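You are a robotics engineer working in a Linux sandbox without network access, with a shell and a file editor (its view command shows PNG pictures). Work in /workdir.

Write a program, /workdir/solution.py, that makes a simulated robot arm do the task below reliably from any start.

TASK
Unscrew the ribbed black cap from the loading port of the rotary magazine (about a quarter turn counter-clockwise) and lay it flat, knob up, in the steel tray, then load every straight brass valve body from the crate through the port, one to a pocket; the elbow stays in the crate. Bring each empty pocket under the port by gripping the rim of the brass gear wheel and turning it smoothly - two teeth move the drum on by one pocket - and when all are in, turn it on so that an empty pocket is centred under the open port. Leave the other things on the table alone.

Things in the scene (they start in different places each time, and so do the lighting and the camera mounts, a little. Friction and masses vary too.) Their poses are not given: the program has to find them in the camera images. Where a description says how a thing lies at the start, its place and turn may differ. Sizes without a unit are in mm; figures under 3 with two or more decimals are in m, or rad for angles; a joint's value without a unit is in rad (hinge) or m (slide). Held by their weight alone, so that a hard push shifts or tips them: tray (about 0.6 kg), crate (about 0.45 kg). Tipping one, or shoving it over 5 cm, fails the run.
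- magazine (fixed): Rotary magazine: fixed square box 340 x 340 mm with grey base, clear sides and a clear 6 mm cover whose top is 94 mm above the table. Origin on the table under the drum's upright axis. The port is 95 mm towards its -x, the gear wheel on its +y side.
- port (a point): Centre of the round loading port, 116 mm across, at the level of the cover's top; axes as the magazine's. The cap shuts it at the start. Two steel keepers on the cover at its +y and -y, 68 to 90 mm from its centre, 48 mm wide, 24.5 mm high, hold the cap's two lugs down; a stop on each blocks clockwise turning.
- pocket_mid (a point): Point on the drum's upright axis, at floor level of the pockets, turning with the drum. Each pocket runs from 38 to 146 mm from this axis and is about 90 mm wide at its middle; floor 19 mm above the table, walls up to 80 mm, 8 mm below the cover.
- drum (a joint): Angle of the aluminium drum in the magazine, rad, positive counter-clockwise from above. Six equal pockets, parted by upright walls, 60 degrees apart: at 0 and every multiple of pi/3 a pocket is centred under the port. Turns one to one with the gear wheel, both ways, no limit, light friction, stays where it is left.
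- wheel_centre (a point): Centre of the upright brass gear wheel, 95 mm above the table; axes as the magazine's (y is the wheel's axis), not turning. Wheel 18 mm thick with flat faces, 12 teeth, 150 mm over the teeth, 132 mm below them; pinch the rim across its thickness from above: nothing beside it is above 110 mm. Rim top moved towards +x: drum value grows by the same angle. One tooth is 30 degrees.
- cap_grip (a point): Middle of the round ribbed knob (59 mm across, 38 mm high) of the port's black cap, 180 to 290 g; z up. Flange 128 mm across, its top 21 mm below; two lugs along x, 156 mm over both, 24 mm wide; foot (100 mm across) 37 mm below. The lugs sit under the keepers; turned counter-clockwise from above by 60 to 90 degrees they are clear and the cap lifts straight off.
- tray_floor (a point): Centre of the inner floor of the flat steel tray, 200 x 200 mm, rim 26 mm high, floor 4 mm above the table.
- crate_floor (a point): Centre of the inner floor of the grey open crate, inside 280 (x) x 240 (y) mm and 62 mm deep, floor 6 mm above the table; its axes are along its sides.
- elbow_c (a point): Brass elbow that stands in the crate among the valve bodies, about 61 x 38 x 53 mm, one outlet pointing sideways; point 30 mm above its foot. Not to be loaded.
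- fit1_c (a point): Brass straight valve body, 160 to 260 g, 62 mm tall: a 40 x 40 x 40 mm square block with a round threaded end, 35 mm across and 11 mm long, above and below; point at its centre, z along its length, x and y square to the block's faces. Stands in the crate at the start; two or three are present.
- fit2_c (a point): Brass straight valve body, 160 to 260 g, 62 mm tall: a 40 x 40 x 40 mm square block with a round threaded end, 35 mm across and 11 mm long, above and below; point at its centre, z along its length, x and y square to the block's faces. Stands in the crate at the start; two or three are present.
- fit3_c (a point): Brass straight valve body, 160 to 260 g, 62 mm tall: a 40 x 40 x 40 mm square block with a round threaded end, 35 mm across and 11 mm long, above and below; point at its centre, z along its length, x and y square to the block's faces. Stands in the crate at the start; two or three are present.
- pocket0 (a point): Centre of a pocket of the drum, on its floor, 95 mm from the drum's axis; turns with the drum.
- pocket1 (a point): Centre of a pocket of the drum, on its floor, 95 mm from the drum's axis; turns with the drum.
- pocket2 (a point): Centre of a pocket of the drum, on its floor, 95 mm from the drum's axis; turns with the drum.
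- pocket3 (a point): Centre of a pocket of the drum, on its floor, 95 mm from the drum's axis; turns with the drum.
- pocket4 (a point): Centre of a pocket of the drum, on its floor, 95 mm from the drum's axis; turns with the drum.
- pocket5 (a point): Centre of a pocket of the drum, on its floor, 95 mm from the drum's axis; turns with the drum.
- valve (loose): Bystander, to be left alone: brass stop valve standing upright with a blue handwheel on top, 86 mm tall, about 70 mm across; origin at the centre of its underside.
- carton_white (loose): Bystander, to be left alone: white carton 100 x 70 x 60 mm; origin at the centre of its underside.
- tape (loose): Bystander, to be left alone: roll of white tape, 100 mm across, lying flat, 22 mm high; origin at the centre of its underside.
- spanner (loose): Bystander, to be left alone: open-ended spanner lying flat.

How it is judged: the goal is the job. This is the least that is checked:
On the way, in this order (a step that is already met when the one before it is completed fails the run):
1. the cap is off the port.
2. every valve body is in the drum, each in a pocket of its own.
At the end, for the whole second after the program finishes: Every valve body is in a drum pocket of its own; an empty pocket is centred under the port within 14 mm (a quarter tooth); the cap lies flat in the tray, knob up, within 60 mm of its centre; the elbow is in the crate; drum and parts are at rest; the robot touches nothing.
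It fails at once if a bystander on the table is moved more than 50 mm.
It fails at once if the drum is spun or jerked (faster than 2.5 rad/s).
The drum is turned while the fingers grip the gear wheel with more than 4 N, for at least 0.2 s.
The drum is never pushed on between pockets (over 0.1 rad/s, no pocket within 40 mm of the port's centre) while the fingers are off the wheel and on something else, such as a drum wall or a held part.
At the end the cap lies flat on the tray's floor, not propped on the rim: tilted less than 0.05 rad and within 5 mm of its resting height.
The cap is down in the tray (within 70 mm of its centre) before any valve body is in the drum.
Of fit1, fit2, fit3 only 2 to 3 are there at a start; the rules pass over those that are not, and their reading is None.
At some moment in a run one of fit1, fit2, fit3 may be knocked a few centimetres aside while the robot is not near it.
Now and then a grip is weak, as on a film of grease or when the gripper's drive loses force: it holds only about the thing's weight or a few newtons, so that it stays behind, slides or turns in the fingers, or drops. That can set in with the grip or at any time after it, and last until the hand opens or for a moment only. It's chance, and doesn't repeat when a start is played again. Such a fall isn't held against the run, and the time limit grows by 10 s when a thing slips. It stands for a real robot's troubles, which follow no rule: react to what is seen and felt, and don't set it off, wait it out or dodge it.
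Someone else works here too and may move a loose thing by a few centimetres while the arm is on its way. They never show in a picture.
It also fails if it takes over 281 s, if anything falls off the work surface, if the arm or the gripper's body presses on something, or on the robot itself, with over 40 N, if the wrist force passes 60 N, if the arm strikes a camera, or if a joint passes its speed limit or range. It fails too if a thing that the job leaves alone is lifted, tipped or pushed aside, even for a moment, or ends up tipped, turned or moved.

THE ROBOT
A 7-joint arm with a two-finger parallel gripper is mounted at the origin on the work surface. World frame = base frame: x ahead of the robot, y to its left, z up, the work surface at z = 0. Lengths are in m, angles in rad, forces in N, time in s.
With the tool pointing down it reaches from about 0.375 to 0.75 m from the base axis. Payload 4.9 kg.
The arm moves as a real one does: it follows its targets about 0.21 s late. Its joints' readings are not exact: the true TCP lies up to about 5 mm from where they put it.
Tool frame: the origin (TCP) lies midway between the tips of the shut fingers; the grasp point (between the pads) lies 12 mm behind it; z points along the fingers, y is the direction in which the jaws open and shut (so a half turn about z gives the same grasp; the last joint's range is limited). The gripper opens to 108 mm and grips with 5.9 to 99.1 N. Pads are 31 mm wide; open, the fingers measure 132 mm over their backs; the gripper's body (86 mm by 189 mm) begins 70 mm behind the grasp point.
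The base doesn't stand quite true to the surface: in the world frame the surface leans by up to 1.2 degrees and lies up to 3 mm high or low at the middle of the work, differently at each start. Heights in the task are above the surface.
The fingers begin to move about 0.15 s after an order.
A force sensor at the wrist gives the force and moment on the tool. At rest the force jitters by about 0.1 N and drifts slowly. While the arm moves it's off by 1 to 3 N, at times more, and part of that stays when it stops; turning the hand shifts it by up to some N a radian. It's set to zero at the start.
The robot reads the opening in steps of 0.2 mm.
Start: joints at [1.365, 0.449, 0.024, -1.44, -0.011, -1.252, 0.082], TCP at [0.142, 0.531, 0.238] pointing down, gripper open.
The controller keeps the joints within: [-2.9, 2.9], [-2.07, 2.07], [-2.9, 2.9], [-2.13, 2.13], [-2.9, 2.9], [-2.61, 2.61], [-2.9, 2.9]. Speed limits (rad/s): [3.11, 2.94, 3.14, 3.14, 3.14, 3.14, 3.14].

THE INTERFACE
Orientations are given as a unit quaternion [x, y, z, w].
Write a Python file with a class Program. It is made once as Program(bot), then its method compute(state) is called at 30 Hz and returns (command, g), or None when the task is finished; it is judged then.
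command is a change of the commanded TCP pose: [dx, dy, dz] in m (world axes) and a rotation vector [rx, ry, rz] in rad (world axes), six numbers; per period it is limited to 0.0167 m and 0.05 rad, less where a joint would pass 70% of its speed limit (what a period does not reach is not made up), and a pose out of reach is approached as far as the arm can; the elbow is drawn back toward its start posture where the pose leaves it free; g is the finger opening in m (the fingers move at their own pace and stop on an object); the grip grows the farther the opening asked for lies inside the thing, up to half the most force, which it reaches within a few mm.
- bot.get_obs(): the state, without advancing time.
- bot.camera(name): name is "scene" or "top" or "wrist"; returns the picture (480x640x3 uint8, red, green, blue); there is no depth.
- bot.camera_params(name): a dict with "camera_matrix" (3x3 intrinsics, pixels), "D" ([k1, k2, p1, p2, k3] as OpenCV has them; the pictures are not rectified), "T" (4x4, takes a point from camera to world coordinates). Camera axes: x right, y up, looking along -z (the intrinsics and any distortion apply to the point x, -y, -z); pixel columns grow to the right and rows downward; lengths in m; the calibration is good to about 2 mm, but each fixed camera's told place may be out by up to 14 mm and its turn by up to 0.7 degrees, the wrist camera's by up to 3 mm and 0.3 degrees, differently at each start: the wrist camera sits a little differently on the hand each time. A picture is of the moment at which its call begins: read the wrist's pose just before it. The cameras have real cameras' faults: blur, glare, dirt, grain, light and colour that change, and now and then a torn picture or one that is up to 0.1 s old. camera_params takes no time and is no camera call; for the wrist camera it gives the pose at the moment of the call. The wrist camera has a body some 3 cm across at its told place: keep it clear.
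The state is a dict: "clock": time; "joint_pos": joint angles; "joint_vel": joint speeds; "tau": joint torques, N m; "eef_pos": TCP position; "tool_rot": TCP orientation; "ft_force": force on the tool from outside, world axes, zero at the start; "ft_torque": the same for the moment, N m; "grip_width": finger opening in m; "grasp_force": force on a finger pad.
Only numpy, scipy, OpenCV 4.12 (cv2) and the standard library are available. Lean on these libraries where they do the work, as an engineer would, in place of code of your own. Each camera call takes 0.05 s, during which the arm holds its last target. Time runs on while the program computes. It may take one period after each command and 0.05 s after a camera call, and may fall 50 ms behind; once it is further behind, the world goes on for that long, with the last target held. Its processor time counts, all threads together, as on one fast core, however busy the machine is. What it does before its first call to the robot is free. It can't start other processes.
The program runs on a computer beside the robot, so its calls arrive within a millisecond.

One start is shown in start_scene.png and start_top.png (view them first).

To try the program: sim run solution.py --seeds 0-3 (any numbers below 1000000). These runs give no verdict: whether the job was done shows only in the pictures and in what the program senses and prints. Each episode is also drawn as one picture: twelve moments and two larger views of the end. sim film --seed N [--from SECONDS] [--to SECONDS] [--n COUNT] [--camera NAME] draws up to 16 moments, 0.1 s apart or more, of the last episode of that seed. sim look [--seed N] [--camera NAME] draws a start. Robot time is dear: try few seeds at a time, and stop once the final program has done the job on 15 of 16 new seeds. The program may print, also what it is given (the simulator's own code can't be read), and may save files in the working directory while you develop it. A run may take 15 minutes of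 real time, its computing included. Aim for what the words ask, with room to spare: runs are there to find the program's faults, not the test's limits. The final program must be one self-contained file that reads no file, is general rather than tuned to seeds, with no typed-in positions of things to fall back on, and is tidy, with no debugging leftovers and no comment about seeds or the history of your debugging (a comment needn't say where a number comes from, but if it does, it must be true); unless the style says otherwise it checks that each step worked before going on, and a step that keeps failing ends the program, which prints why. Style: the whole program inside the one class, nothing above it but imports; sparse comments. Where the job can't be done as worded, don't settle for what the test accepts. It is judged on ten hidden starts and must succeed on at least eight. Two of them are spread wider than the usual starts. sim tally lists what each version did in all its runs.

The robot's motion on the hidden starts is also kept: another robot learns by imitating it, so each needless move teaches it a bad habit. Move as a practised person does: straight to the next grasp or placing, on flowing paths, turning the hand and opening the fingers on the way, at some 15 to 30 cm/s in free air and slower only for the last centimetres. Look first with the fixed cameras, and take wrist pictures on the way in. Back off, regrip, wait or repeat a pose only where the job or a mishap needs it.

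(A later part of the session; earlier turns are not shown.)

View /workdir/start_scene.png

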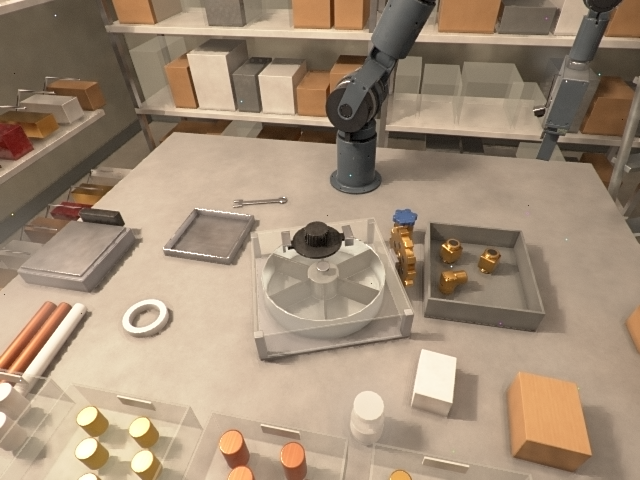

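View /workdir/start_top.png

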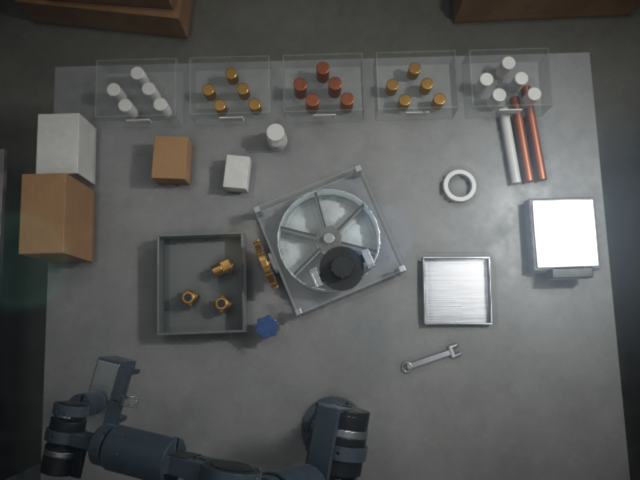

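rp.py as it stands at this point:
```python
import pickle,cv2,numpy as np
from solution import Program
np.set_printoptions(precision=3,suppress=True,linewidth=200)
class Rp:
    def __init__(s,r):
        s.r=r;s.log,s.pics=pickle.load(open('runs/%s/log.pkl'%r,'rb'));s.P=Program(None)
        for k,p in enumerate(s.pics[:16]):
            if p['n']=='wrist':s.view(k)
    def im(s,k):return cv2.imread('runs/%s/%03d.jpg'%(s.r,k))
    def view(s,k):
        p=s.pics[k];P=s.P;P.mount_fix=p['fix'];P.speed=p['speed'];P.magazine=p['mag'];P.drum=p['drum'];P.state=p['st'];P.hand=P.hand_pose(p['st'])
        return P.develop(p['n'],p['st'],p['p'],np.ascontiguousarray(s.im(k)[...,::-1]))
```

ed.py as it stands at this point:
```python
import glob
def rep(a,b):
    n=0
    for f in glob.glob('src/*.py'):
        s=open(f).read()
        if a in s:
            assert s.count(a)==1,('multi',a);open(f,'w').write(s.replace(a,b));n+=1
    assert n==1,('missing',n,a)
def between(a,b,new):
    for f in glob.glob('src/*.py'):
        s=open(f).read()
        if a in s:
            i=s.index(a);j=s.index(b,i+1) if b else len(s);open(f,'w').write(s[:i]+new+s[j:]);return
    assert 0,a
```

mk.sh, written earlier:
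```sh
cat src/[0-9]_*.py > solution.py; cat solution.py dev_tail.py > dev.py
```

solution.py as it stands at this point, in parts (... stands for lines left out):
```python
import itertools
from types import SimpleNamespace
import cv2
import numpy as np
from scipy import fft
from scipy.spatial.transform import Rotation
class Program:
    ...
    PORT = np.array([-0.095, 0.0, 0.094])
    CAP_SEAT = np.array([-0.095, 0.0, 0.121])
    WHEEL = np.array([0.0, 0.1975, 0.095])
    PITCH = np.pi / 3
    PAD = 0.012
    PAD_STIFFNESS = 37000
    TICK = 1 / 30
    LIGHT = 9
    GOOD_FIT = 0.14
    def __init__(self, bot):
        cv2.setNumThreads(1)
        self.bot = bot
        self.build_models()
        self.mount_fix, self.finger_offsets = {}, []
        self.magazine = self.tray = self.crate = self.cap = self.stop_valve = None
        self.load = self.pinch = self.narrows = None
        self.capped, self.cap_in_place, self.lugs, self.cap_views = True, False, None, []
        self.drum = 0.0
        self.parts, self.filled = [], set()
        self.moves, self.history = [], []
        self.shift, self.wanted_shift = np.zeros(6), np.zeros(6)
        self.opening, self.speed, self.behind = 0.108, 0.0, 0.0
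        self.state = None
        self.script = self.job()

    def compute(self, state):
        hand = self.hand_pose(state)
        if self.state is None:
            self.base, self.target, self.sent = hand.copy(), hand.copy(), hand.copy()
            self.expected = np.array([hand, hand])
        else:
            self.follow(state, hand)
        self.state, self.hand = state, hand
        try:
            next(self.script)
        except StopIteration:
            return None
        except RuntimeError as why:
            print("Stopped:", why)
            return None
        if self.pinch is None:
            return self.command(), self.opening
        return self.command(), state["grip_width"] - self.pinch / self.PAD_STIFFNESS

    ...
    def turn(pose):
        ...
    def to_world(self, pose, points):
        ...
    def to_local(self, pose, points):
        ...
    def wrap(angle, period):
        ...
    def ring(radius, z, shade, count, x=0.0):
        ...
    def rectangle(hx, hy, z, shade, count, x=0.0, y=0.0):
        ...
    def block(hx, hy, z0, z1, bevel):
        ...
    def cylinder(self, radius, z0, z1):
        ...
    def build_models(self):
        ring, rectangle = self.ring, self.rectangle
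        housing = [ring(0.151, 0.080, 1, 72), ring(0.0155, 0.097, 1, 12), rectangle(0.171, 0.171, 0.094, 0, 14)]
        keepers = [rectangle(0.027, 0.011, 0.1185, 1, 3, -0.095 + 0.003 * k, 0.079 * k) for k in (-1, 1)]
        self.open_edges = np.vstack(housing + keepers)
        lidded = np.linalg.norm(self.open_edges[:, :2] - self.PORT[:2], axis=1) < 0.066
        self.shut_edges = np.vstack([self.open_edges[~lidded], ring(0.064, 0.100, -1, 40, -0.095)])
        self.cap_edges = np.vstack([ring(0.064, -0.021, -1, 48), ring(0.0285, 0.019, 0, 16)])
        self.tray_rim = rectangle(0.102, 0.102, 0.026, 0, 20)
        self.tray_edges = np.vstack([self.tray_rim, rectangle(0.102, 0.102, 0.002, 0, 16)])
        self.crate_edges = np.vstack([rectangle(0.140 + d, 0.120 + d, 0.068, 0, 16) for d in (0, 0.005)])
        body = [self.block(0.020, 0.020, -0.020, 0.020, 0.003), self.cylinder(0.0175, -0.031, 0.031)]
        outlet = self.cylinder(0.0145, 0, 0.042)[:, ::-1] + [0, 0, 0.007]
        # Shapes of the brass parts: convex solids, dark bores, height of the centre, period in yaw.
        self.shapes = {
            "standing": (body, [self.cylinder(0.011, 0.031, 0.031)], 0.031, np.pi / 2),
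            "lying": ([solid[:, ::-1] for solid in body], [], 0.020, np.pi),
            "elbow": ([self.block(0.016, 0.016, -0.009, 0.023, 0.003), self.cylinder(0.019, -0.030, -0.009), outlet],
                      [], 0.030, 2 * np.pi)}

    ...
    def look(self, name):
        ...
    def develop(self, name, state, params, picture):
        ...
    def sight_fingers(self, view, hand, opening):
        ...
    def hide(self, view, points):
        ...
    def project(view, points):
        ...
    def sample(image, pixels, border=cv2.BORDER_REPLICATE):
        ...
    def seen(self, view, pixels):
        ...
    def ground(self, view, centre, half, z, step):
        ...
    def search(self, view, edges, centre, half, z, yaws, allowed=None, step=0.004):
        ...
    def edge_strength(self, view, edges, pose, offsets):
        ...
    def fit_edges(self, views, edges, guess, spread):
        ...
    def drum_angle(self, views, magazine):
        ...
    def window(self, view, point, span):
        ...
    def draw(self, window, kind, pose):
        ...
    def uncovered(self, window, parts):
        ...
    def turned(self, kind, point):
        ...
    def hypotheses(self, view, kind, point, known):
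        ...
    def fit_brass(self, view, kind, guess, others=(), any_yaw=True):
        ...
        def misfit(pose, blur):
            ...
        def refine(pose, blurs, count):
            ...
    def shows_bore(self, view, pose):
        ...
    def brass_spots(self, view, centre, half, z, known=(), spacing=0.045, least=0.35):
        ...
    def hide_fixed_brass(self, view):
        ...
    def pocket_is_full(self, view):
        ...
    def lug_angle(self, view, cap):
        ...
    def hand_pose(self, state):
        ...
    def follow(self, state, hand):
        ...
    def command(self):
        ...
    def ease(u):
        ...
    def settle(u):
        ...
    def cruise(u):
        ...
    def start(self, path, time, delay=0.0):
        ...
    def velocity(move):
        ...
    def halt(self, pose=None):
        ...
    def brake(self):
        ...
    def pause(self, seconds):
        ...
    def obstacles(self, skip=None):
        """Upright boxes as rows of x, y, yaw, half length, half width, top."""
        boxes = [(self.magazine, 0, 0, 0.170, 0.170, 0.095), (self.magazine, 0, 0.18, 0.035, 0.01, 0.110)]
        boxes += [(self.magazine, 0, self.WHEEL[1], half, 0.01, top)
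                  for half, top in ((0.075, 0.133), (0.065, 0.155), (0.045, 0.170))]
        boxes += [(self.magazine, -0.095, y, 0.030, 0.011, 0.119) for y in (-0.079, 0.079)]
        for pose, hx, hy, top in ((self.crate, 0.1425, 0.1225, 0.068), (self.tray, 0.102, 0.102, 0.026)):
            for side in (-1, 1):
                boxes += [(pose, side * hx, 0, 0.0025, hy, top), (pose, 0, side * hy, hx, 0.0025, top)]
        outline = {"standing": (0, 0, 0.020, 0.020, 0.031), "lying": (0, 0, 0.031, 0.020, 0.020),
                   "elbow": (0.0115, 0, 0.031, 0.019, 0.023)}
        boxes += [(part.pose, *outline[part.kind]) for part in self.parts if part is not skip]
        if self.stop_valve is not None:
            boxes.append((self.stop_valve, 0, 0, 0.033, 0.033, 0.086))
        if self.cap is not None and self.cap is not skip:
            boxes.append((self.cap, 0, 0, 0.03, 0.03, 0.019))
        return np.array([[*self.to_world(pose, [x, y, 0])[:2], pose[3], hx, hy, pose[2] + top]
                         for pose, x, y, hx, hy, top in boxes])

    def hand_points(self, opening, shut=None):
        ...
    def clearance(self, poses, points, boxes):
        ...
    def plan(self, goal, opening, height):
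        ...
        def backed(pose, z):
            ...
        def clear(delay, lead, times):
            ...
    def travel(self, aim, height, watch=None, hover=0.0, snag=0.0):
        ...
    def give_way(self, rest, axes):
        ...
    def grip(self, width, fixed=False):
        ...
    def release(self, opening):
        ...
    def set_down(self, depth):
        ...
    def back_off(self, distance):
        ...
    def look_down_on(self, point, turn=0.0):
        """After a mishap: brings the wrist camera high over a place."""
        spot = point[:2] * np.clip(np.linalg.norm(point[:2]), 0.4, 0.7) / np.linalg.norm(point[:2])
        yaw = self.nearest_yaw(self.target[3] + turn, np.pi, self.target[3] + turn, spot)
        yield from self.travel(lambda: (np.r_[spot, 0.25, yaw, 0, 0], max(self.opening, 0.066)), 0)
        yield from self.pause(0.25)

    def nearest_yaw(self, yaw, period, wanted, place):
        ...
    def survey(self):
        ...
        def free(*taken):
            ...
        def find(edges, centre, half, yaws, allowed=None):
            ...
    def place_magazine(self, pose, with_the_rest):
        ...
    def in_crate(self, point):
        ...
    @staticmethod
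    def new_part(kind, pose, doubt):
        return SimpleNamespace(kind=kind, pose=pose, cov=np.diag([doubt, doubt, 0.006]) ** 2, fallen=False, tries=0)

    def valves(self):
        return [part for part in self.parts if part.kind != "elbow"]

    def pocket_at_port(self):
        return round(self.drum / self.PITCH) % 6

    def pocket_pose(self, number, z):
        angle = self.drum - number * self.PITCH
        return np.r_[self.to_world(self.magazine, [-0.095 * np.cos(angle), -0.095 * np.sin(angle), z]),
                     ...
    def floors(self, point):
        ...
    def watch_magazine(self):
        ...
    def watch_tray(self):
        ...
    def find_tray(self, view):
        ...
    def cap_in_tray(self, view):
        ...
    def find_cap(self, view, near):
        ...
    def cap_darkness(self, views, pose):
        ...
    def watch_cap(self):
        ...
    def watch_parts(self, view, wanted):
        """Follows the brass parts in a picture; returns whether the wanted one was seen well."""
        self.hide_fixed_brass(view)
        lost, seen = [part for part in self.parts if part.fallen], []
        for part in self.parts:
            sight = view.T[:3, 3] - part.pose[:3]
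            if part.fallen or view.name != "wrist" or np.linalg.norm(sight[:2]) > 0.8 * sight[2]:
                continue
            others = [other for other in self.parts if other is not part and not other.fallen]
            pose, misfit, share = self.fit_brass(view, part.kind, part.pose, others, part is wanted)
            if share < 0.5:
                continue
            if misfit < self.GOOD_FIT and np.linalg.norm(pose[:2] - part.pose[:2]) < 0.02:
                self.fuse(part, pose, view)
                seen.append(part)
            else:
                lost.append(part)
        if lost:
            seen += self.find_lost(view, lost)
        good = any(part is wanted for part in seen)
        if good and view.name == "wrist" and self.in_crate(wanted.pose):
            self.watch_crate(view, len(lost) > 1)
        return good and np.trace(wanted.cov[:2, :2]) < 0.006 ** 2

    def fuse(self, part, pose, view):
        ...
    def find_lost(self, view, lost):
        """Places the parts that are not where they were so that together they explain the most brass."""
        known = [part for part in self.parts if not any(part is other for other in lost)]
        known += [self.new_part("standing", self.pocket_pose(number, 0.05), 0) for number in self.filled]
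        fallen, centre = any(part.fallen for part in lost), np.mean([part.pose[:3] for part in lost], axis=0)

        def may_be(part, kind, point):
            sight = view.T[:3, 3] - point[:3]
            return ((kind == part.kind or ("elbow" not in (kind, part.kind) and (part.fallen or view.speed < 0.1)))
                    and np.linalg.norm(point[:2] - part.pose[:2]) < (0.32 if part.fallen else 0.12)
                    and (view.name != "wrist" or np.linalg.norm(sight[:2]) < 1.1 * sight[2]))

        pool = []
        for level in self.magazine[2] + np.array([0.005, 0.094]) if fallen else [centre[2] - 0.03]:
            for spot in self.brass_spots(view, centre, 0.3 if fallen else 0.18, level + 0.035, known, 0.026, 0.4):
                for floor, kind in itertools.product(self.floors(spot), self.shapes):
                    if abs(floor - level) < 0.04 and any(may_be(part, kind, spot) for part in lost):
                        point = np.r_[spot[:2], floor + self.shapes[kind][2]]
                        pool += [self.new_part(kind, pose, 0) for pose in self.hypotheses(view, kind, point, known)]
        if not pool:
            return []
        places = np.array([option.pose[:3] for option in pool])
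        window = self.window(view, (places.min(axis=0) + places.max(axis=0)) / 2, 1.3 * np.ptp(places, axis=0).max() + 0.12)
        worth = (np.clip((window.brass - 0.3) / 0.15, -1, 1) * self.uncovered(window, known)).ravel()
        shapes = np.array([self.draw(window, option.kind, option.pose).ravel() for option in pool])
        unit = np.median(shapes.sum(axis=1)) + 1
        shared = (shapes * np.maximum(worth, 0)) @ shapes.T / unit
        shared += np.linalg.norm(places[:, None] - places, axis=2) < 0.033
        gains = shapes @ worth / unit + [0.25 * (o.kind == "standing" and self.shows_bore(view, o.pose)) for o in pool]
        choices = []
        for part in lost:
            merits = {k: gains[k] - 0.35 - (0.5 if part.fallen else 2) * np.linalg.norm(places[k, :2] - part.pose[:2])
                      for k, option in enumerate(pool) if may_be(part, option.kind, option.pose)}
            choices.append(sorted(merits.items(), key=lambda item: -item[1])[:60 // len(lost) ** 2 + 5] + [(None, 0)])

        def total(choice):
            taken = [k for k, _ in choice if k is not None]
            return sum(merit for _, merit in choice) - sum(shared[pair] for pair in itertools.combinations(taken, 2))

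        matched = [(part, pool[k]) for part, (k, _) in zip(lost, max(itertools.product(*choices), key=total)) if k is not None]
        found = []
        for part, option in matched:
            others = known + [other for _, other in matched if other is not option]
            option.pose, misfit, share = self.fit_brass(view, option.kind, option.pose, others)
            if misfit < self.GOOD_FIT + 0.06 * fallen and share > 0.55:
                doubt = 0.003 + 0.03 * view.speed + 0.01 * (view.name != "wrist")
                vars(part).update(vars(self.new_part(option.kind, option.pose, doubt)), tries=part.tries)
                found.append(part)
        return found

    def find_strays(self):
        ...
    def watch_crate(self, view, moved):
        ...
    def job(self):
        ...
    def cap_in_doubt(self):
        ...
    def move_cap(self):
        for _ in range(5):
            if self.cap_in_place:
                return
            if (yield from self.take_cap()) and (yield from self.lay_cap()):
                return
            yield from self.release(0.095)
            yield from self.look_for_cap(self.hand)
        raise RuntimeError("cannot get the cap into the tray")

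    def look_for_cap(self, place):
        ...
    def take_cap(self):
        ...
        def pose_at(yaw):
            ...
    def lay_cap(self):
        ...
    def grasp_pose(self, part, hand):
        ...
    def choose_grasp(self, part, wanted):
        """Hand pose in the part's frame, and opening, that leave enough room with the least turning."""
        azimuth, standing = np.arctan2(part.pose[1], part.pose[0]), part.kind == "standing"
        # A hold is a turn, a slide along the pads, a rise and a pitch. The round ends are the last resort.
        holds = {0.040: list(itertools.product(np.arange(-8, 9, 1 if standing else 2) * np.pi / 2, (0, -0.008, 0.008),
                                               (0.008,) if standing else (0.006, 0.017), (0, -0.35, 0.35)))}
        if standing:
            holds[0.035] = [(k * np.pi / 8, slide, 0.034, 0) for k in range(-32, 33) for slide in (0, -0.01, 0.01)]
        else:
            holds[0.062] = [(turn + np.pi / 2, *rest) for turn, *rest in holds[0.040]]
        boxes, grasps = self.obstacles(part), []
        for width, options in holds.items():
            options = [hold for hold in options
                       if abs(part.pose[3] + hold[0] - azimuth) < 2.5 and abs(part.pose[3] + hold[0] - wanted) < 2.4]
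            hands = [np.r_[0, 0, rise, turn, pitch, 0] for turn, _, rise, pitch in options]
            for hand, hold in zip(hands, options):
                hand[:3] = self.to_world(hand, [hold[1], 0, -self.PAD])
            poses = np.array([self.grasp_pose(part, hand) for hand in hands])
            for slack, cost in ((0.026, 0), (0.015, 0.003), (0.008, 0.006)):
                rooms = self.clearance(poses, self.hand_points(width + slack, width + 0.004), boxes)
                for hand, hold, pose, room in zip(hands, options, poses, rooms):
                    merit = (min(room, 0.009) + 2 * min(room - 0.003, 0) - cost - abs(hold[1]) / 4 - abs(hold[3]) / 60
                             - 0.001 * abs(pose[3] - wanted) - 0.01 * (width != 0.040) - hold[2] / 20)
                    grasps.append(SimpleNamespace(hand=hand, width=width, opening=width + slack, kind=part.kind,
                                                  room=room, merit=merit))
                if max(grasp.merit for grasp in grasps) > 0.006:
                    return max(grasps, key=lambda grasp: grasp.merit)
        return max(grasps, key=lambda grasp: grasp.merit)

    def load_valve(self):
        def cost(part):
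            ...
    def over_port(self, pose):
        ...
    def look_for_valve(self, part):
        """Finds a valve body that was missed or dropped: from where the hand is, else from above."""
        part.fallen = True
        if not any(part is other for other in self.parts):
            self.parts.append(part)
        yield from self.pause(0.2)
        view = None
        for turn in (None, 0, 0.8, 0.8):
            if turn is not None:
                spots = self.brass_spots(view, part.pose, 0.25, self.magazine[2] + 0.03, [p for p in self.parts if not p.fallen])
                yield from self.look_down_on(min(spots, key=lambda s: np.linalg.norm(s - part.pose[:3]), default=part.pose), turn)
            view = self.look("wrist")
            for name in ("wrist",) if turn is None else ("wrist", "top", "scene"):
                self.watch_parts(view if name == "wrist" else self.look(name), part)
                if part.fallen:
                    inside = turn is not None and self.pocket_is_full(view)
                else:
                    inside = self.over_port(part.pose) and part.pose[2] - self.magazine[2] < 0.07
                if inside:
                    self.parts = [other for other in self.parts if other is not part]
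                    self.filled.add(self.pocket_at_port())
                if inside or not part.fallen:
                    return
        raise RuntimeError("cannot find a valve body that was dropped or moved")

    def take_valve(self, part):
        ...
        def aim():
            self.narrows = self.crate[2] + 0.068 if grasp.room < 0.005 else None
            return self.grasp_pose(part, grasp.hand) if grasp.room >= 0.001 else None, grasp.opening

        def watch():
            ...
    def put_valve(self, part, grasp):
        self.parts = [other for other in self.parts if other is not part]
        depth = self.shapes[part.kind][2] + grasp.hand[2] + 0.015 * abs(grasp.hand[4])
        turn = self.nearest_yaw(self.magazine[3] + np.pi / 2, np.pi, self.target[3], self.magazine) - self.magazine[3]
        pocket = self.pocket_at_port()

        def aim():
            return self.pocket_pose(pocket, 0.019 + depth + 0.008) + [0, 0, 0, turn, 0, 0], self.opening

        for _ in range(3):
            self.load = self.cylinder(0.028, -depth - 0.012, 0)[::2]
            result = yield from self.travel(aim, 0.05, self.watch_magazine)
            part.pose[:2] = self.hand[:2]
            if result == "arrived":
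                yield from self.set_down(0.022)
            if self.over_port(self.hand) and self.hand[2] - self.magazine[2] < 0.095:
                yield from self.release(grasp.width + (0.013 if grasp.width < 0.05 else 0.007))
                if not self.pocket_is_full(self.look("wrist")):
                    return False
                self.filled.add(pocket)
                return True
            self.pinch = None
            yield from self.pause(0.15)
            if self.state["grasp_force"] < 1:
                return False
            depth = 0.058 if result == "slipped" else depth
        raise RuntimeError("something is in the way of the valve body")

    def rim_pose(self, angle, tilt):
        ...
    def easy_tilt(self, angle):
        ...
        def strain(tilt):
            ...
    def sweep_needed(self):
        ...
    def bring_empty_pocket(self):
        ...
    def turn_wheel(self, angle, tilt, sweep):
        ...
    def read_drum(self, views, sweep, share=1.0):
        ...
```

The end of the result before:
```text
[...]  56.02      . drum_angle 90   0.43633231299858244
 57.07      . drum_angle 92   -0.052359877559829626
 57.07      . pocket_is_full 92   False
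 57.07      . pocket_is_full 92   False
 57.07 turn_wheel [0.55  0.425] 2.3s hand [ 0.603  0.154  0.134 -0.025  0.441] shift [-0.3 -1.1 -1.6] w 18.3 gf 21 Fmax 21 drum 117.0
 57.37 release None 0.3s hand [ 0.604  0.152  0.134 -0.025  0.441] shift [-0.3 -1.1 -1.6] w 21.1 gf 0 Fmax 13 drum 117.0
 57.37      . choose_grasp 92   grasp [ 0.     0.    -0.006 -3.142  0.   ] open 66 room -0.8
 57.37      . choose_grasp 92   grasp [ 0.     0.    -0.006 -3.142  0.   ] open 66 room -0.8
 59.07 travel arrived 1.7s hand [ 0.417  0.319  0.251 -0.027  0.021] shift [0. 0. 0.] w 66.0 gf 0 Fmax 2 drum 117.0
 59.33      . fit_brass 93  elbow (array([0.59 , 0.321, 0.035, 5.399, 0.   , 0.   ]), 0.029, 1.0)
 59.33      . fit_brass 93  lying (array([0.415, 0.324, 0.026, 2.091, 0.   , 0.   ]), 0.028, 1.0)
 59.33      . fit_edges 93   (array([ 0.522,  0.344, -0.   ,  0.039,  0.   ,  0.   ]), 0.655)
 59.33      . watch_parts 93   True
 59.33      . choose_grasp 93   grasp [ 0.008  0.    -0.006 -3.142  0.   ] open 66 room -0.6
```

```bash
cd /workdir && grep -n -E "FAULT|put_valve|take_valve" runs/96275/log.txt | cut -c1-200; cat > t7.py <<'E'
from rp import *
R=Rp('96275');P=R.P
ims=[]
for k in (46,49,50):
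    v=R.view(k)
    pt=np.array([0.537,0.40,0.03]);px=P.project(v,pt);print(k,px)
    im=R.im(k);b=np.uint8(np.clip(v.brass*300,0,255));b=cv2.cvtColor(b,8);b[v.valid<.5,0]=160
    h=100 if k!=50 else 40
    f=lambda i:cv2.resize(cv2.getRectSubPix(i,(2*h,2*h),tuple(map(float,px))),(450,450),interpolation=cv2.INTER_CUBIC)
    ims.append(np.vstack([f(im),f(b)]))
cv2.imwrite('m.png',np.hstack(ims))
E
python3 t7.py
```

View /workdir/m.png

```text
40:  8.45 FAULT lay_cap tv<.19 [-0.157 -0.211  0.179]
160: 26.55 take_valve None 5.6s hand [ 0.443  0.447  0.059 -0.306 -0.   ] shift [ 4.8 57.5 26.4] w 51.5 gf 50 Fmax 10 drum 1.5
202: 29.47 take_valve grasp [ 0.    -0.008 -0.004 -1.571  0.   ] open 66 room 12.4 2.5s hand [ 0.406  0.473  0.034 -0.731 -0.   ] shift [0.8 0.4 0.2] w 40.1 gf 49 Fmax 12 drum 1.5
203: 30.93 FAULT put_valve y<.4 and z>.1 [-0.113  0.395  0.217]
206: 31.53 put_valve False 2.1s hand [ 0.468  0.242  0.22  -1.018 -0.001] shift [0. 0. 0.] w 30.1 gf 0 Fmax 14 drum 1.5
46 [337.238 229.026]
49 [340.602 226.122]
50 [185.557 246.193]
```

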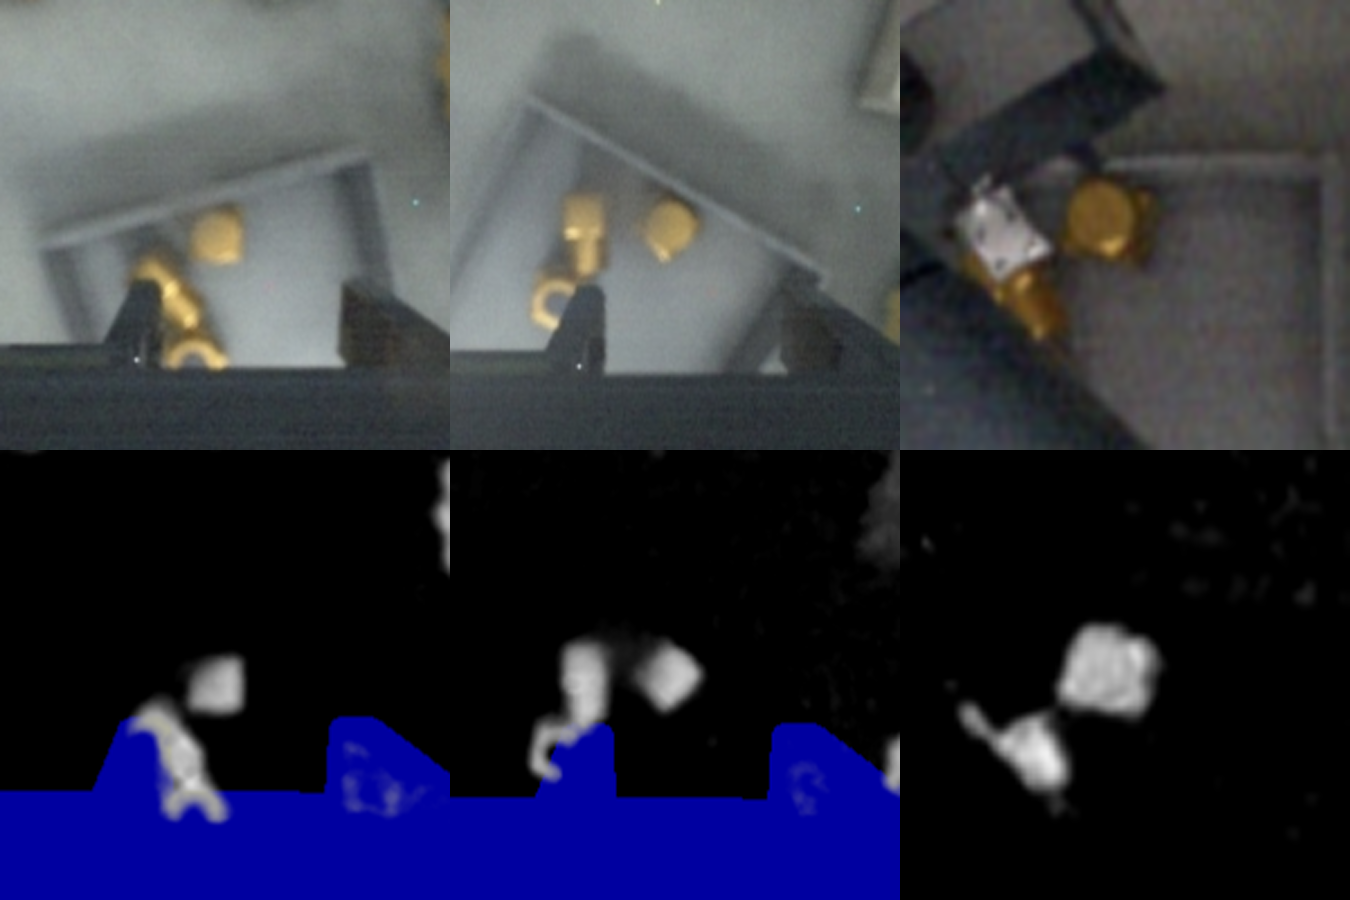

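```bash
cd /workdir && cat > t7.py <<'E'
from rp import *
R=Rp('96275');P=R.P
class B:
    def __init__(s):s.i=0
    def get_obs(s):return R.pics[0]['st']
    def camera_params(s,n):return [p for p in R.pics if p['n']==n][0]['p']
    def camera(s,n):return np.ascontiguousarray(R.im([i for i,p in enumerate(R.pics) if p['n']==n][0])[...,::-1])
P.bot=B();P.state=R.pics[0]['st'];P.mount_fix={};P.survey();print(P.crate,P.stop_valve)
for k in (46,49,47,50):
    v=R.view(k)
    P.parts=[P.new_part('elbow',np.array([0.504, 0.461, 0.037, 3.745,0,0]),.002),P.new_part('standing',np.array([0.443, 0.447, 0.04 , 0.394,0,0]),.002),P.new_part('standing',np.array([0.468,0.242, 0.037, 0,0,0]),.002)]
    P.parts[2].fallen=True
    print(k,P.brass_spots(v,P.parts[2].pose,.3,.04,P.parts[:2],.026,.4))
    P.hide_fixed_brass(v)
    print(k,P.brass_spots(v,P.parts[2].pose,.3,.04,P.parts[:2],.026,.4))
    print(P.find_lost(v,[P.parts[2]]))
    for kind in ('standing','lying'):print(kind,P.fit_brass(v,kind,np.r_[.537,.40,.037,0,0,0],P.parts[:2]))
E
python3 t7.py
```

```text
[0.416 0.404 0.    0.036 0.    0.   ] [0.359 0.161 0.    0.    0.    0.   ]
46 [array([0.765, 0.509, 0.04 ]), array([0.765, 0.539, 0.04 ]), array([0.531, 0.407, 0.04 ]), array([0.738, 0.506, 0.04 ]), array([0.762, 0.482, 0.04 ])]
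46 [array([0.765, 0.509, 0.04 ]), array([0.765, 0.539, 0.04 ]), array([0.531, 0.407, 0.04 ]), array([0.738, 0.506, 0.04 ]), array([0.762, 0.482, 0.04 ])]
[]
standing (array([0.531, 0.408, 0.037, 1.293, 0.   , 0.   ]), 0.29462698766109524, 1.0)
lying (array([0.529, 0.411, 0.037, 2.064, 0.   , 0.   ]), 0.17610085929617467, 0.9297047853469849)
49 [array([0.765, 0.515, 0.04 ]), array([0.642, 0.158, 0.04 ]), array([0.633, 0.131, 0.04 ]), array([0.639, 0.185, 0.04 ]), array([0.615, 0.2  , 0.04 ]), array([0.615, 0.17 , 0.04 ]), array([0.75 , 0.539, 0.04 ]), array([0.588, 0.203, 0.04 ]), array([0.534, 0.404, 0.04 ]), array([0.606, 0.143, 0.04 ]), array([0.666, 0.173, 0.04 ]), array([0.627, 0.104, 0.04 ])]
49 [array([0.765, 0.515, 0.04 ]), array([0.75 , 0.539, 0.04 ]), array([0.534, 0.404, 0.04 ]), array([0.744, 0.497, 0.04 ]), array([0.765, 0.479, 0.04 ])]
[]
standing (array([0.534, 0.404, 0.037, 1.352, 0.   , 0.   ]), 0.2974930782719161, 1.0)
lying (array([0.534, 0.405, 0.037, 2.934, 0.   , 0.   ]), 0.21834050090764465, 1.0)
47 [array([0.765, 0.5  , 0.04 ]), array([0.762, 0.527, 0.04 ]), array([0.612, 0.218, 0.04 ]), array([0.639, 0.224, 0.04 ]), array([0.543, 0.2  , 0.04 ]), array([0.744, 0.482, 0.04 ]), array([0.585, 0.212, 0.04 ]), array([0.528, 0.41 , 0.04 ]), array([0.738, 0.509, 0.04 ])]
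47 [array([0.765, 0.5  , 0.04 ]), array([0.762, 0.527, 0.04 ]), array([0.744, 0.482, 0.04 ]), array([0.528, 0.41 , 0.04 ]), array([0.738, 0.509, 0.04 ])]
[]
standing (array([0.531, 0.409, 0.037, 1.059, 0.   , 0.   ]), 0.4678649595264301, 1.0)
lying (array([0.528, 0.41 , 0.037, 1.294, 0.   , 0.   ]), 0.3671799291947726, 0.9796440005302429)
50 [array([0.765, 0.5  , 0.04 ]), array([0.537, 0.407, 0.04 ]), array([0.762, 0.527, 0.04 ]), array([0.6  , 0.215, 0.04 ]), array([0.573, 0.209, 0.04 ]), array([0.627, 0.221, 0.04 ]), array([0.738, 0.497, 0.04 ]), array([0.546, 0.203, 0.04 ]), array([0.762, 0.473, 0.04 ]), array([0.654, 0.224, 0.04 ])]
50 [array([0.765, 0.5  , 0.04 ]), array([0.537, 0.407, 0.04 ]), array([0.762, 0.527, 0.04 ]), array([0.738, 0.497, 0.04 ]), array([0.762, 0.473, 0.04 ])]
[]
standing (array([0.538, 0.408, 0.037, 1.406, 0.   , 0.   ]), 0.21473067905829424, 1.0)
lying (array([0.537, 0.407, 0.037, 2.636, 0.   , 0.   ]), 0.17359517609663674, 0.9994726181030273)
```

```bash
cd /workdir && cat >> t7.py <<'E'
import sys
ims=[]
for k in (46,49,50):
  v=R.view(k);row=[]
  for kind in ('standing','lying'):
    pt=np.r_[.534,.404,.006+P.shapes[kind][2]]
    h=P.hypotheses(v,kind,pt,P.parts[:2]);w=P.window(v,pt,.11)
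    worth=np.clip((w.brass-.3)/.15,-1,1)*P.uncovered(w,P.parts[:2]);d=P.draw(w,kind,h[0]);print(k,kind,h[0],(d*worth).sum()/d.sum())
    row.append(cv2.resize(np.uint8(np.dstack([d,worth/2+.5,P.uncovered(w,P.parts[:2])*.3])*255),(320,320),interpolation=0))
  ims.append(np.vstack(row))
cv2.imwrite('m.png',np.hstack(ims))
E
python3 t7.py | tail -6
```

View /workdir/m.png

```text
46 standing [0.528 0.409 0.037 0.    0.    0.   ] 0.12194063
46 lying [0.526 0.416 0.026 1.833 0.    0.   ] 0.13110374
49 standing [0.534 0.404 0.037 1.309 0.    0.   ] 0.25995818
49 lying [0.534 0.404 0.026 2.88  0.    0.   ] 0.106912985
50 standing [0.537 0.408 0.037 1.309 0.    0.   ] 0.57862306
50 lying [0.541 0.408 0.026 2.618 0.    0.   ] 0.27946022
```

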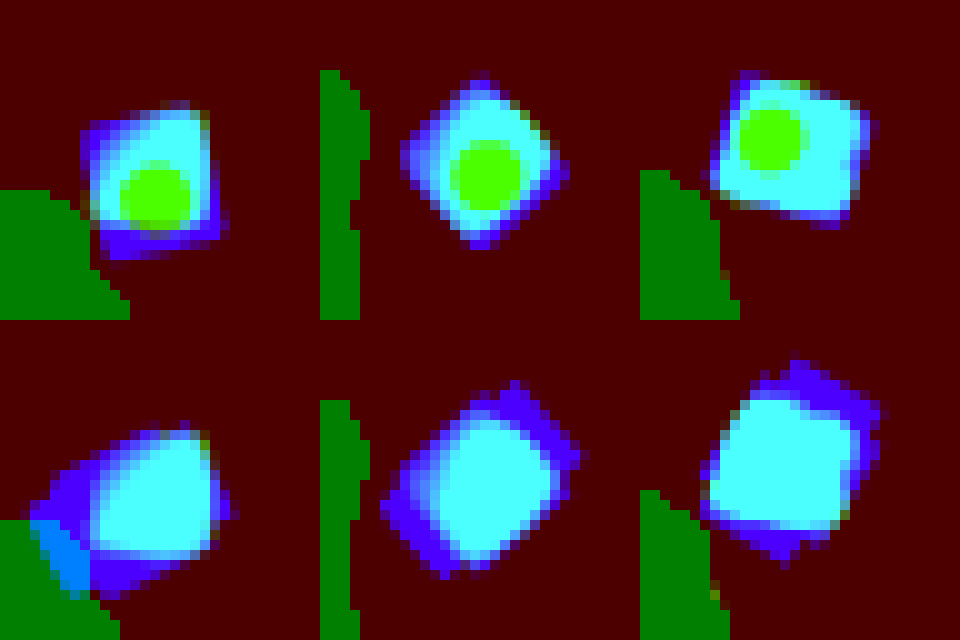

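```bash
cd /workdir && python3 - <<'E'
from ed import *
rep('''            "lying": ([solid''','''            "upturned": (body, [], 0.031, np.pi / 2),
            "lying": ([solid''')
rep('''        outline = {"standing": (0, 0, 0.020, 0.020, 0.031), "lying": (0, 0, 0.031, 0.020, 0.020),
                   "elbow": (0.0115, 0, 0.031, 0.019, 0.023)}
        boxes += [(part.pose, *outline[part.kind]) for part in self.parts if part is not skip]
''','''        outline = {"lying": (0, 0, 0.031, 0.020, 0.020), "elbow": (0.0115, 0, 0.031, 0.019, 0.023)}
        boxes += [(part.pose, *outline.get(part.kind, (0, 0, 0.020, 0.020, 0.031)))
                  for part in self.parts if part is not skip]
''')
rep('''        return SimpleNamespace(kind=kind, pose=pose, cov=np.diag([doubt, doubt, 0.006]) ** 2, fallen=False, tries=0)''',
'''        return SimpleNamespace(kind=kind, pose=pose, cov=np.diag([doubt, doubt, 0.006]) ** 2,
                               fallen=False, propped=False, tries=0)''')
rep('''            if misfit < self.GOOD_FIT and np''','''            if misfit < self.GOOD_FIT + 0.18 * part.propped and np''')
rep('''            return ((kind == part.kind or ("elbow" not in (kind, part.kind) and (part.fallen or view.speed < 0.1)))
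                    and np''','''            tumbled = ("elbow" not in (kind, part.kind) and (part.fallen or view.speed < 0.1)
                       and (kind != "upturned" or part.tries > 0))
            return ((kind == part.kind or tumbled)
                    and np''')
rep('''gains[k] - 0.35 - (0.5 if part.fallen else 2) * np.linalg.norm(places[k, :2] - part.pose[:2])''','''gains[k] - least - fade * np.linalg.norm(places[k, :2] - part.pose[:2])''')
rep('''            merits = {k''','''            least, fade = (0.1, 0.5) if part.fallen else (0.35, 2)
            merits = {k''')
rep('''self.GOOD_FIT + 0.06 * fallen and share''','''self.GOOD_FIT + max(0.06 * fallen, 0.18 * part.propped) and share''')
rep('''tries=part.tries)''','''tries=part.tries, propped=part.propped)''')
rep('''        self.state, self.hand = state, hand
''','''        self.state, self.hand = state, hand
        if state["grasp_force"] > 1:
            self.held_at = hand
''')
rep('''        self.load = self.pinch = self.narrows = None''','''        self.load = self.pinch = self.narrows = self.held_at = None''')
rep('''self.look_for_cap(self.hand)''','''self.look_for_cap(self.held_at if self.cap is None else self.cap)''')
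rep('''            part.pose[:2] = self.hand[:2]
''','''            part.pose[:2] = self.held_at[:2]
''')
between('''        spot = point[:2] * np.clip''','''        yield from self.travel(lambda: (np.r_[spot''','''        yaw = self.nearest_yaw(self.target[3] + turn, np.pi, self.target[3] + turn, point)
        spot = point[:2] - 0.04 * np.array([np.cos(yaw), np.sin(yaw)])
        spot *= np.clip(np.linalg.norm(spot), 0.4, 0.7) / np.linalg.norm(spot)
''')
between('''        view = None
        for turn in (None''','''        raise RuntimeError("cannot find a valve body that was''','''        for look, turn in enumerate((0, 0, 0.8, 0.8)):
            if look:
                yield from self.look_down_on(min(spots, key=lambda spot: np.linalg.norm(spot - part.pose[:3])), turn)
            part.propped |= look > 1
            wrist, top = self.look("wrist"), self.look("top")
            for view in (wrist, top, self.look("scene")) if look else (wrist,):
                self.watch_parts(view, part)
                if part.fallen:
                    inside = look and self.pocket_is_full(wrist)
                else:
                    inside = self.over_port(part.pose) and part.pose[2] - self.magazine[2] < 0.07
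                if inside:
                    self.parts = [other for other in self.parts if other is not part]
                    self.filled.add(self.pocket_at_port())
                if inside or not part.fallen:
                    return
            self.hide_fixed_brass(top)
            known = [other for other in self.parts if not other.fallen] + self.loaded()
            spots = [spot for view in (wrist, top)
                     for spot in self.brass_spots(view, part.pose, 0.22, self.magazine[2] + 0.03, known)] or [part.pose[:3]]
''')
rep('''        known += [self.new_part("standing", self.pocket_pose(number, 0.05), 0) for number in self.filled]
''','''        known += self.loaded()
''')
rep('''    def pocket_at_port(self):''','''    def loaded(self):
        return [self.new_part("standing", self.pocket_pose(number, 0.05), 0) for number in self.filled]

    def pocket_at_port(self):''')
between('''        azimuth, standing = np.arctan2''','''            hands = [np.r_[0, 0, rise''','''        azimuth, quarters = np.arctan2(part.pose[1], part.pose[0]), np.arange(-8, 9) * np.pi / 2
        slides, pitches = (0, -0.008, 0.008), (0, -0.35, 0.35)
        # Ways to hold it, best first: width, cost, then turns, slides along the pads, rises and pitches.
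        if part.kind == "lying":
            askew = np.r_[quarters[::2] - 0.25, quarters[::2] + 0.25]
            ways = [(0.040, 0, quarters[::2], slides, (0.006, 0.017), pitches),
                    (0.040, 0.003, askew, (0, -0.015, 0.015), (0.006, 0.017), (0,)),
                    (0.040, 0, quarters[::2], (-0.017, 0.017), (0.006, 0.017), pitches),
                    (0.062, 0.01, quarters[1::2], slides, (0.006, 0.017), pitches)]
        else:
            ways = [(0.040, 0, quarters, slides, (0.008,), pitches),
                    (0.040, 0.003, np.r_[quarters - 0.25, quarters + 0.25], (0, -0.014, 0.014), (0.008,), (0,)),
                    (0.040, 0, quarters, (-0.016, 0.016), (0.008,), (0,)),
                    (0.035, 0.01, np.arange(-32, 33) * np.pi / 8, (0, -0.01, 0.01), (0.036,), (0,))]
        boxes, grasps = self.obstacles(part), []
        for width, drawback, *ranges in ways:
            options = [hold for hold in itertools.product(*ranges)
                       if abs(part.pose[3] + hold[0] - azimuth) < 2.5 and abs(part.pose[3] + hold[0] - wanted) < 2.4]
''')
rep('''            for slack, cost in ((0.026, 0), (0.015, 0.003), (0.008, 0.006)):
''','''            skew = 0.04 * abs(np.sin(2 * ranges[0][0])) / 2
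            for slack, cost in ((0.026, 0), (0.015 + skew, 0.003), (0.008 + skew, 0.006)):
''')
rep(''' - 0.01 * (width != 0.040) - hold''',''' - drawback - hold''')
rep('''            return self.pocket_pose(pocket, 0.019 + depth + 0.008) + [0, 0, 0, turn, 0, 0], self.opening
''','''            pose = self.pocket_pose(pocket, 0.019 + depth + 0.008) + [0, 0, 0, turn, 0, 0]
            return np.r_[self.to_world(pose, [-off_centre / 2, 0, 0]), pose[3:]], self.opening
''')
rep('''        pocket = self.pocket_at_port()

''','''        pocket, off_centre = self.pocket_at_port(), self.to_local(grasp.hand, np.zeros(3))[0]

''')
rep('''self.crate[2] + 0.068 if grasp.room < 0.005 else None''','''self.crate[2] + 0.068 if grasp.room < 0.005 or part.propped else None''')
E
sh mk.sh; python3 t7.py | grep -v "array(\[0.7" | cut -c1-250; cat t5.py | head -40
```

```text
[0.416 0.404 0.    0.036 0.    0.   ] [0.359 0.161 0.    0.    0.    0.   ]
[]
standing (array([0.531, 0.408, 0.037, 1.293, 0.   , 0.   ]), 0.29462698766109524, 1.0)
lying (array([0.529, 0.411, 0.037, 2.064, 0.   , 0.   ]), 0.17610085929617467, 0.9297047853469849)
[]
standing (array([0.534, 0.404, 0.037, 1.352, 0.   , 0.   ]), 0.2974930782719161, 1.0)
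lying (array([0.534, 0.405, 0.037, 2.934, 0.   , 0.   ]), 0.21834050090764465, 1.0)
[]
standing (array([0.531, 0.409, 0.037, 1.059, 0.   , 0.   ]), 0.4678649595264301, 1.0)
lying (array([0.528, 0.41 , 0.037, 1.294, 0.   , 0.   ]), 0.3671799291947726, 0.9796440005302429)
[]
standing (array([0.538, 0.408, 0.037, 1.406, 0.   , 0.   ]), 0.21473067905829424, 1.0)
lying (array([0.537, 0.407, 0.037, 2.636, 0.   , 0.   ]), 0.17359517609663674, 0.9994726181030273)
46 standing [0.528 0.409 0.037 0.    0.    0.   ] 0.12194063
46 lying [0.526 0.416 0.026 1.833 0.    0.   ] 0.13110374
49 standing [0.534 0.404 0.037 1.309 0.    0.   ] 0.25995818
49 lying [0.534 0.404 0.026 2.88  0.    0.   ] 0.106912985
50 standing [0.537 0.408 0.037 1.309 0.    0.   ] 0.57862306
50 lying [0.541 0.408 0.026 2.618 0.    0.   ] 0.27946022
from rp import *
import time,copy
R=Rp('../old/cluster');P=R.P;ims=[]
def ov(R,k,v,parts):
    im=cv2.resize(R.im(k),None,fx=3,fy=3,interpolation=2)
    for p in parts:
        for so in P.shapes[p.kind][0]+P.shapes[p.kind][1]:cv2.polylines(im,[cv2.convexHull(np.int32((P.project(v,P.to_world(p.pose,so))+.5)*3))],1,dict(standing=(255,0,0),lying=(0,255,0),elbow=(0,0,255))[p.kind])
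    u=P.project(v,np.array([.46,.47,.04]))*3;return cv2.getRectSubPix(im,(480,480),(float(u[0]),float(u[1])))
for k in(28,29,32,35):
    v=R.view(k);P.crate=np.r_[.425,.405,.001,.04,0,0];P.stop_valve=None
    P.parts=[P.new_part('elbow',np.r_[.512,.466,.037,3.55,0,0],.003),P.new_part('standing',np.r_[.395,.47,.038,.8,0,0],.003),P.new_part('standing',np.r_[.47,.26,.038,0,0,0],.003)];P.parts[2].fallen=True
    t=time.time();print(P.watch_parts(v,P.parts[2]),time.time()-t,[(p.kind,p.pose[:4],p.fallen) for p in P.parts]);ims.append(ov(R,k,v,P.parts))
R=Rp('../old/capkeep');P=R.P;v=R.view(9);sv=R.view(10);P.look=lambda n:sv;P.crate=np.r_[.5,.35,0,0,0,0];t=time.time();print(P.find_cap(v,np.r_[.467,-.069,0]),P.cap,time.time()-t);i2=[]
for k,w in((9,v),(10,sv)):
    im=cv2.resize(R.im(k),None,fx=4,fy=4,interpolation=2)
    for u in P.project(w,P.to_world(P.cap,P.cap_edges[:,:3])):cv2.circle(im,tuple(np.int32((u+.5)*4)),2,(0,255,0),-1)
    u=P.project(w,P.cap[:3])*4;i2.append(cv2.getRectSubPix(im,(960,480),(float(u[0]),float(u[1]))))
cv2.imwrite('m.png',np.vstack([np.hstack(ims),np.hstack(i2)]))
```

```bash
cd /workdir && sed -i 's/P.parts\[2\].fallen=True/P.parts[2].fallen=True;P.parts[2].tries=1/' t7.py && sed -i '/^import sys/,$d' t7.py && cat >> t7.py <<'E'
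import time
P.crate=np.array([ 0.522,  0.344, -0.   ,  0.039,  0.   ,  0.   ]);P.magazine=np.array([ 0.575, -0.042, -0.   , -0.045,  0.   ,  0.   ]);P.stop_valve=None;P.cap=None
P.parts=[P.new_part('elbow',np.array([0.59 , 0.321, 0.035, 5.399, 0.   , 0.   ]),.002),P.new_part('lying',np.array([0.415, 0.324, 0.026, 2.091, 0.   , 0.   ]),.002)]
t=time.time();print(P.choose_grasp(P.parts[1],0),time.time()-t)
# share of random resting poses in the crate that can be gripped
rng=np.random.default_rng(0)
for kind,z,h in(('lying',.026,(.031,.02)),('standing',.037,(.02,.02))):
    bad=0;n=0;T=[]
    while n<300:
        yaw=rng.uniform(0,np.pi);xy=rng.uniform(-1,1,2)*[.14,.12]
        c,s=abs(np.cos(yaw)),abs(np.sin(yaw));e=np.array([c*h[0]+s*h[1],s*h[0]+c*h[1]])-.003
        xy=np.clip(xy,e-[.14,.12],[.14,.12]-e)
        p=P.new_part(kind,np.r_[P.to_world(P.crate,[*xy,z]),yaw+.039,0,0],.002);P.parts=[p];n+=1
        t=time.time();g=P.choose_grasp(p,0);T.append(time.time()-t)
        if g.room<.001:bad+=1;print(kind,xy,round(yaw,2),round(g.room*1e3,1)) if bad<14 else 0
    print(kind,bad/n,np.max(T))
E
python3 t7.py | grep -v "array(\[0.7" | cut -c1-250; python3 t5.py | cut -c1-300
```

```text
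[0.416 0.404 0.    0.036 0.    0.   ] [0.359 0.161 0.    0.    0.    0.   ]
[namespace(kind='upturned', pose=array([0.532, 0.408, 0.037, 1.29 , 0.   , 0.   ]), cov=array([[0., 0., 0.],
       [0., 0., 0.],
       [0., 0., 0.]]), fallen=False, propped=False, tries=1)]
standing (array([0.531, 0.408, 0.037, 1.293, 0.   , 0.   ]), 0.29462698766109524, 1.0)
lying (array([0.529, 0.411, 0.037, 2.064, 0.   , 0.   ]), 0.17610085929617467, 0.9297047853469849)
[namespace(kind='upturned', pose=array([0.535, 0.405, 0.037, 1.363, 0.   , 0.   ]), cov=array([[0., 0., 0.],
       [0., 0., 0.],
       [0., 0., 0.]]), fallen=False, propped=False, tries=1)]
standing (array([0.534, 0.404, 0.037, 1.352, 0.   , 0.   ]), 0.2974930782719161, 1.0)
lying (array([0.534, 0.405, 0.037, 2.934, 0.   , 0.   ]), 0.21834050090764465, 1.0)
[]
standing (array([0.531, 0.409, 0.037, 1.059, 0.   , 0.   ]), 0.4678649595264301, 1.0)
lying (array([0.528, 0.41 , 0.037, 1.294, 0.   , 0.   ]), 0.3671799291947726, 0.9796440005302429)
[namespace(kind='upturned', pose=array([0.537, 0.407, 0.037, 1.383, 0.   , 0.   ]), cov=array([[0., 0., 0.],
       [0., 0., 0.],
       [0., 0., 0.]]), fallen=False, propped=False, tries=1)]
standing (array([0.538, 0.408, 0.037, 1.406, 0.   , 0.   ]), 0.21473067905829424, 1.0)
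lying (array([0.537, 0.407, 0.037, 2.636, 0.   , 0.   ]), 0.17359517609663674, 0.9994726181030273)
namespace(hand=array([ 0.   ,  0.   , -0.006, -3.142,  0.   ,  0.   ]), width=0.04, opening=0.066, kind='lying', room=np.float32(-0.00057929254), merit=np.float64(-0.00908846996663744)) 0.014717340469360352
lying [0.088 0.099] 0.05 -0.6
lying [0.109 0.091] 1.53 -0.9
lying [ 0.105 -0.087] 0.75 0.5
lying [0.036 0.094] 0.33 -1.7
lying [ 0.108 -0.097] 2.91 -1.3
lying [0.106 0.092] 2.71 -1.0
lying [0.106 0.091] 0.47 -0.9
lying [ 0.096 -0.097] 0.21 -1.1
lying [ 0.115 -0.088] 1.28 -0.4
lying [-0.104  0.088] 2.97 -0.4
lying [0.122 0.066] 1.54 0.4
lying [0.114 0.015] 1.24 -1.8
lying [-0.115  0.091] 1.64 -2.1
lying 0.12 0.014887094497680664
standing [-0.11   0.085] 0.25 -0.7
standing [ 0.117 -0.084] 0.23 -1.4
standing [ 0.115 -0.093] 0.83 -2.1
standing [-0.113 -0.086] 1.78 -0.8
standing [0.104 0.098] 0.31 -0.9
standing [ 0.117 -0.097] 1.94 -2.0
standing [-0.116  0.096] 1.11 -1.0
standing [-0.116  0.096] 1.07 -0.5
standing [-0.117 -0.086] 3.06 -1.4
standing [ 0.115 -0.095] 0.79 -1.0
standing [0.11  0.089] 2.84 -0.8
standing [-0.115  0.095] 1.0 -0.0
standing [ 0.115 -0.095] 2.16 -0.1
standing 0.06 0.022443771362304688
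True 0.5113914012908936 [('elbow', array([0.511, 0.465, 0.037, 3.577]), False), ('standing', array([0.391, 0.498, 0.038, 0.853]), False), ('lying', array([0.44 , 0.47 , 0.027, 2.183]), False)]
True 0.3975052833557129 [('elbow', array([0.512, 0.465, 0.037, 3.585]), False), ('standing', array([0.391, 0.497, 0.038, 0.868]), False), ('lying', array([0.441, 0.47 , 0.027, 2.186]), False)]
True 0.26084303855895996 [('elbow', array([0.512, 0.465, 0.037, 3.572]), False), ('standing', array([0.393, 0.498, 0.038, 0.782]), False), ('lying', array([0.444, 0.47 , 0.027, 2.181]), False)]
True 0.2781975269317627 [('elbow', array([0.513, 0.465, 0.037, 3.572]), False), ('standing', array([0.393, 0.498, 0.038, 0.796]), False), ('lying', array([0.443, 0.47 , 0.027, 2.174]), False)]
True [ 0.477 -0.048  0.128  0.     0.148 -0.363] 0.3410985469818115
```

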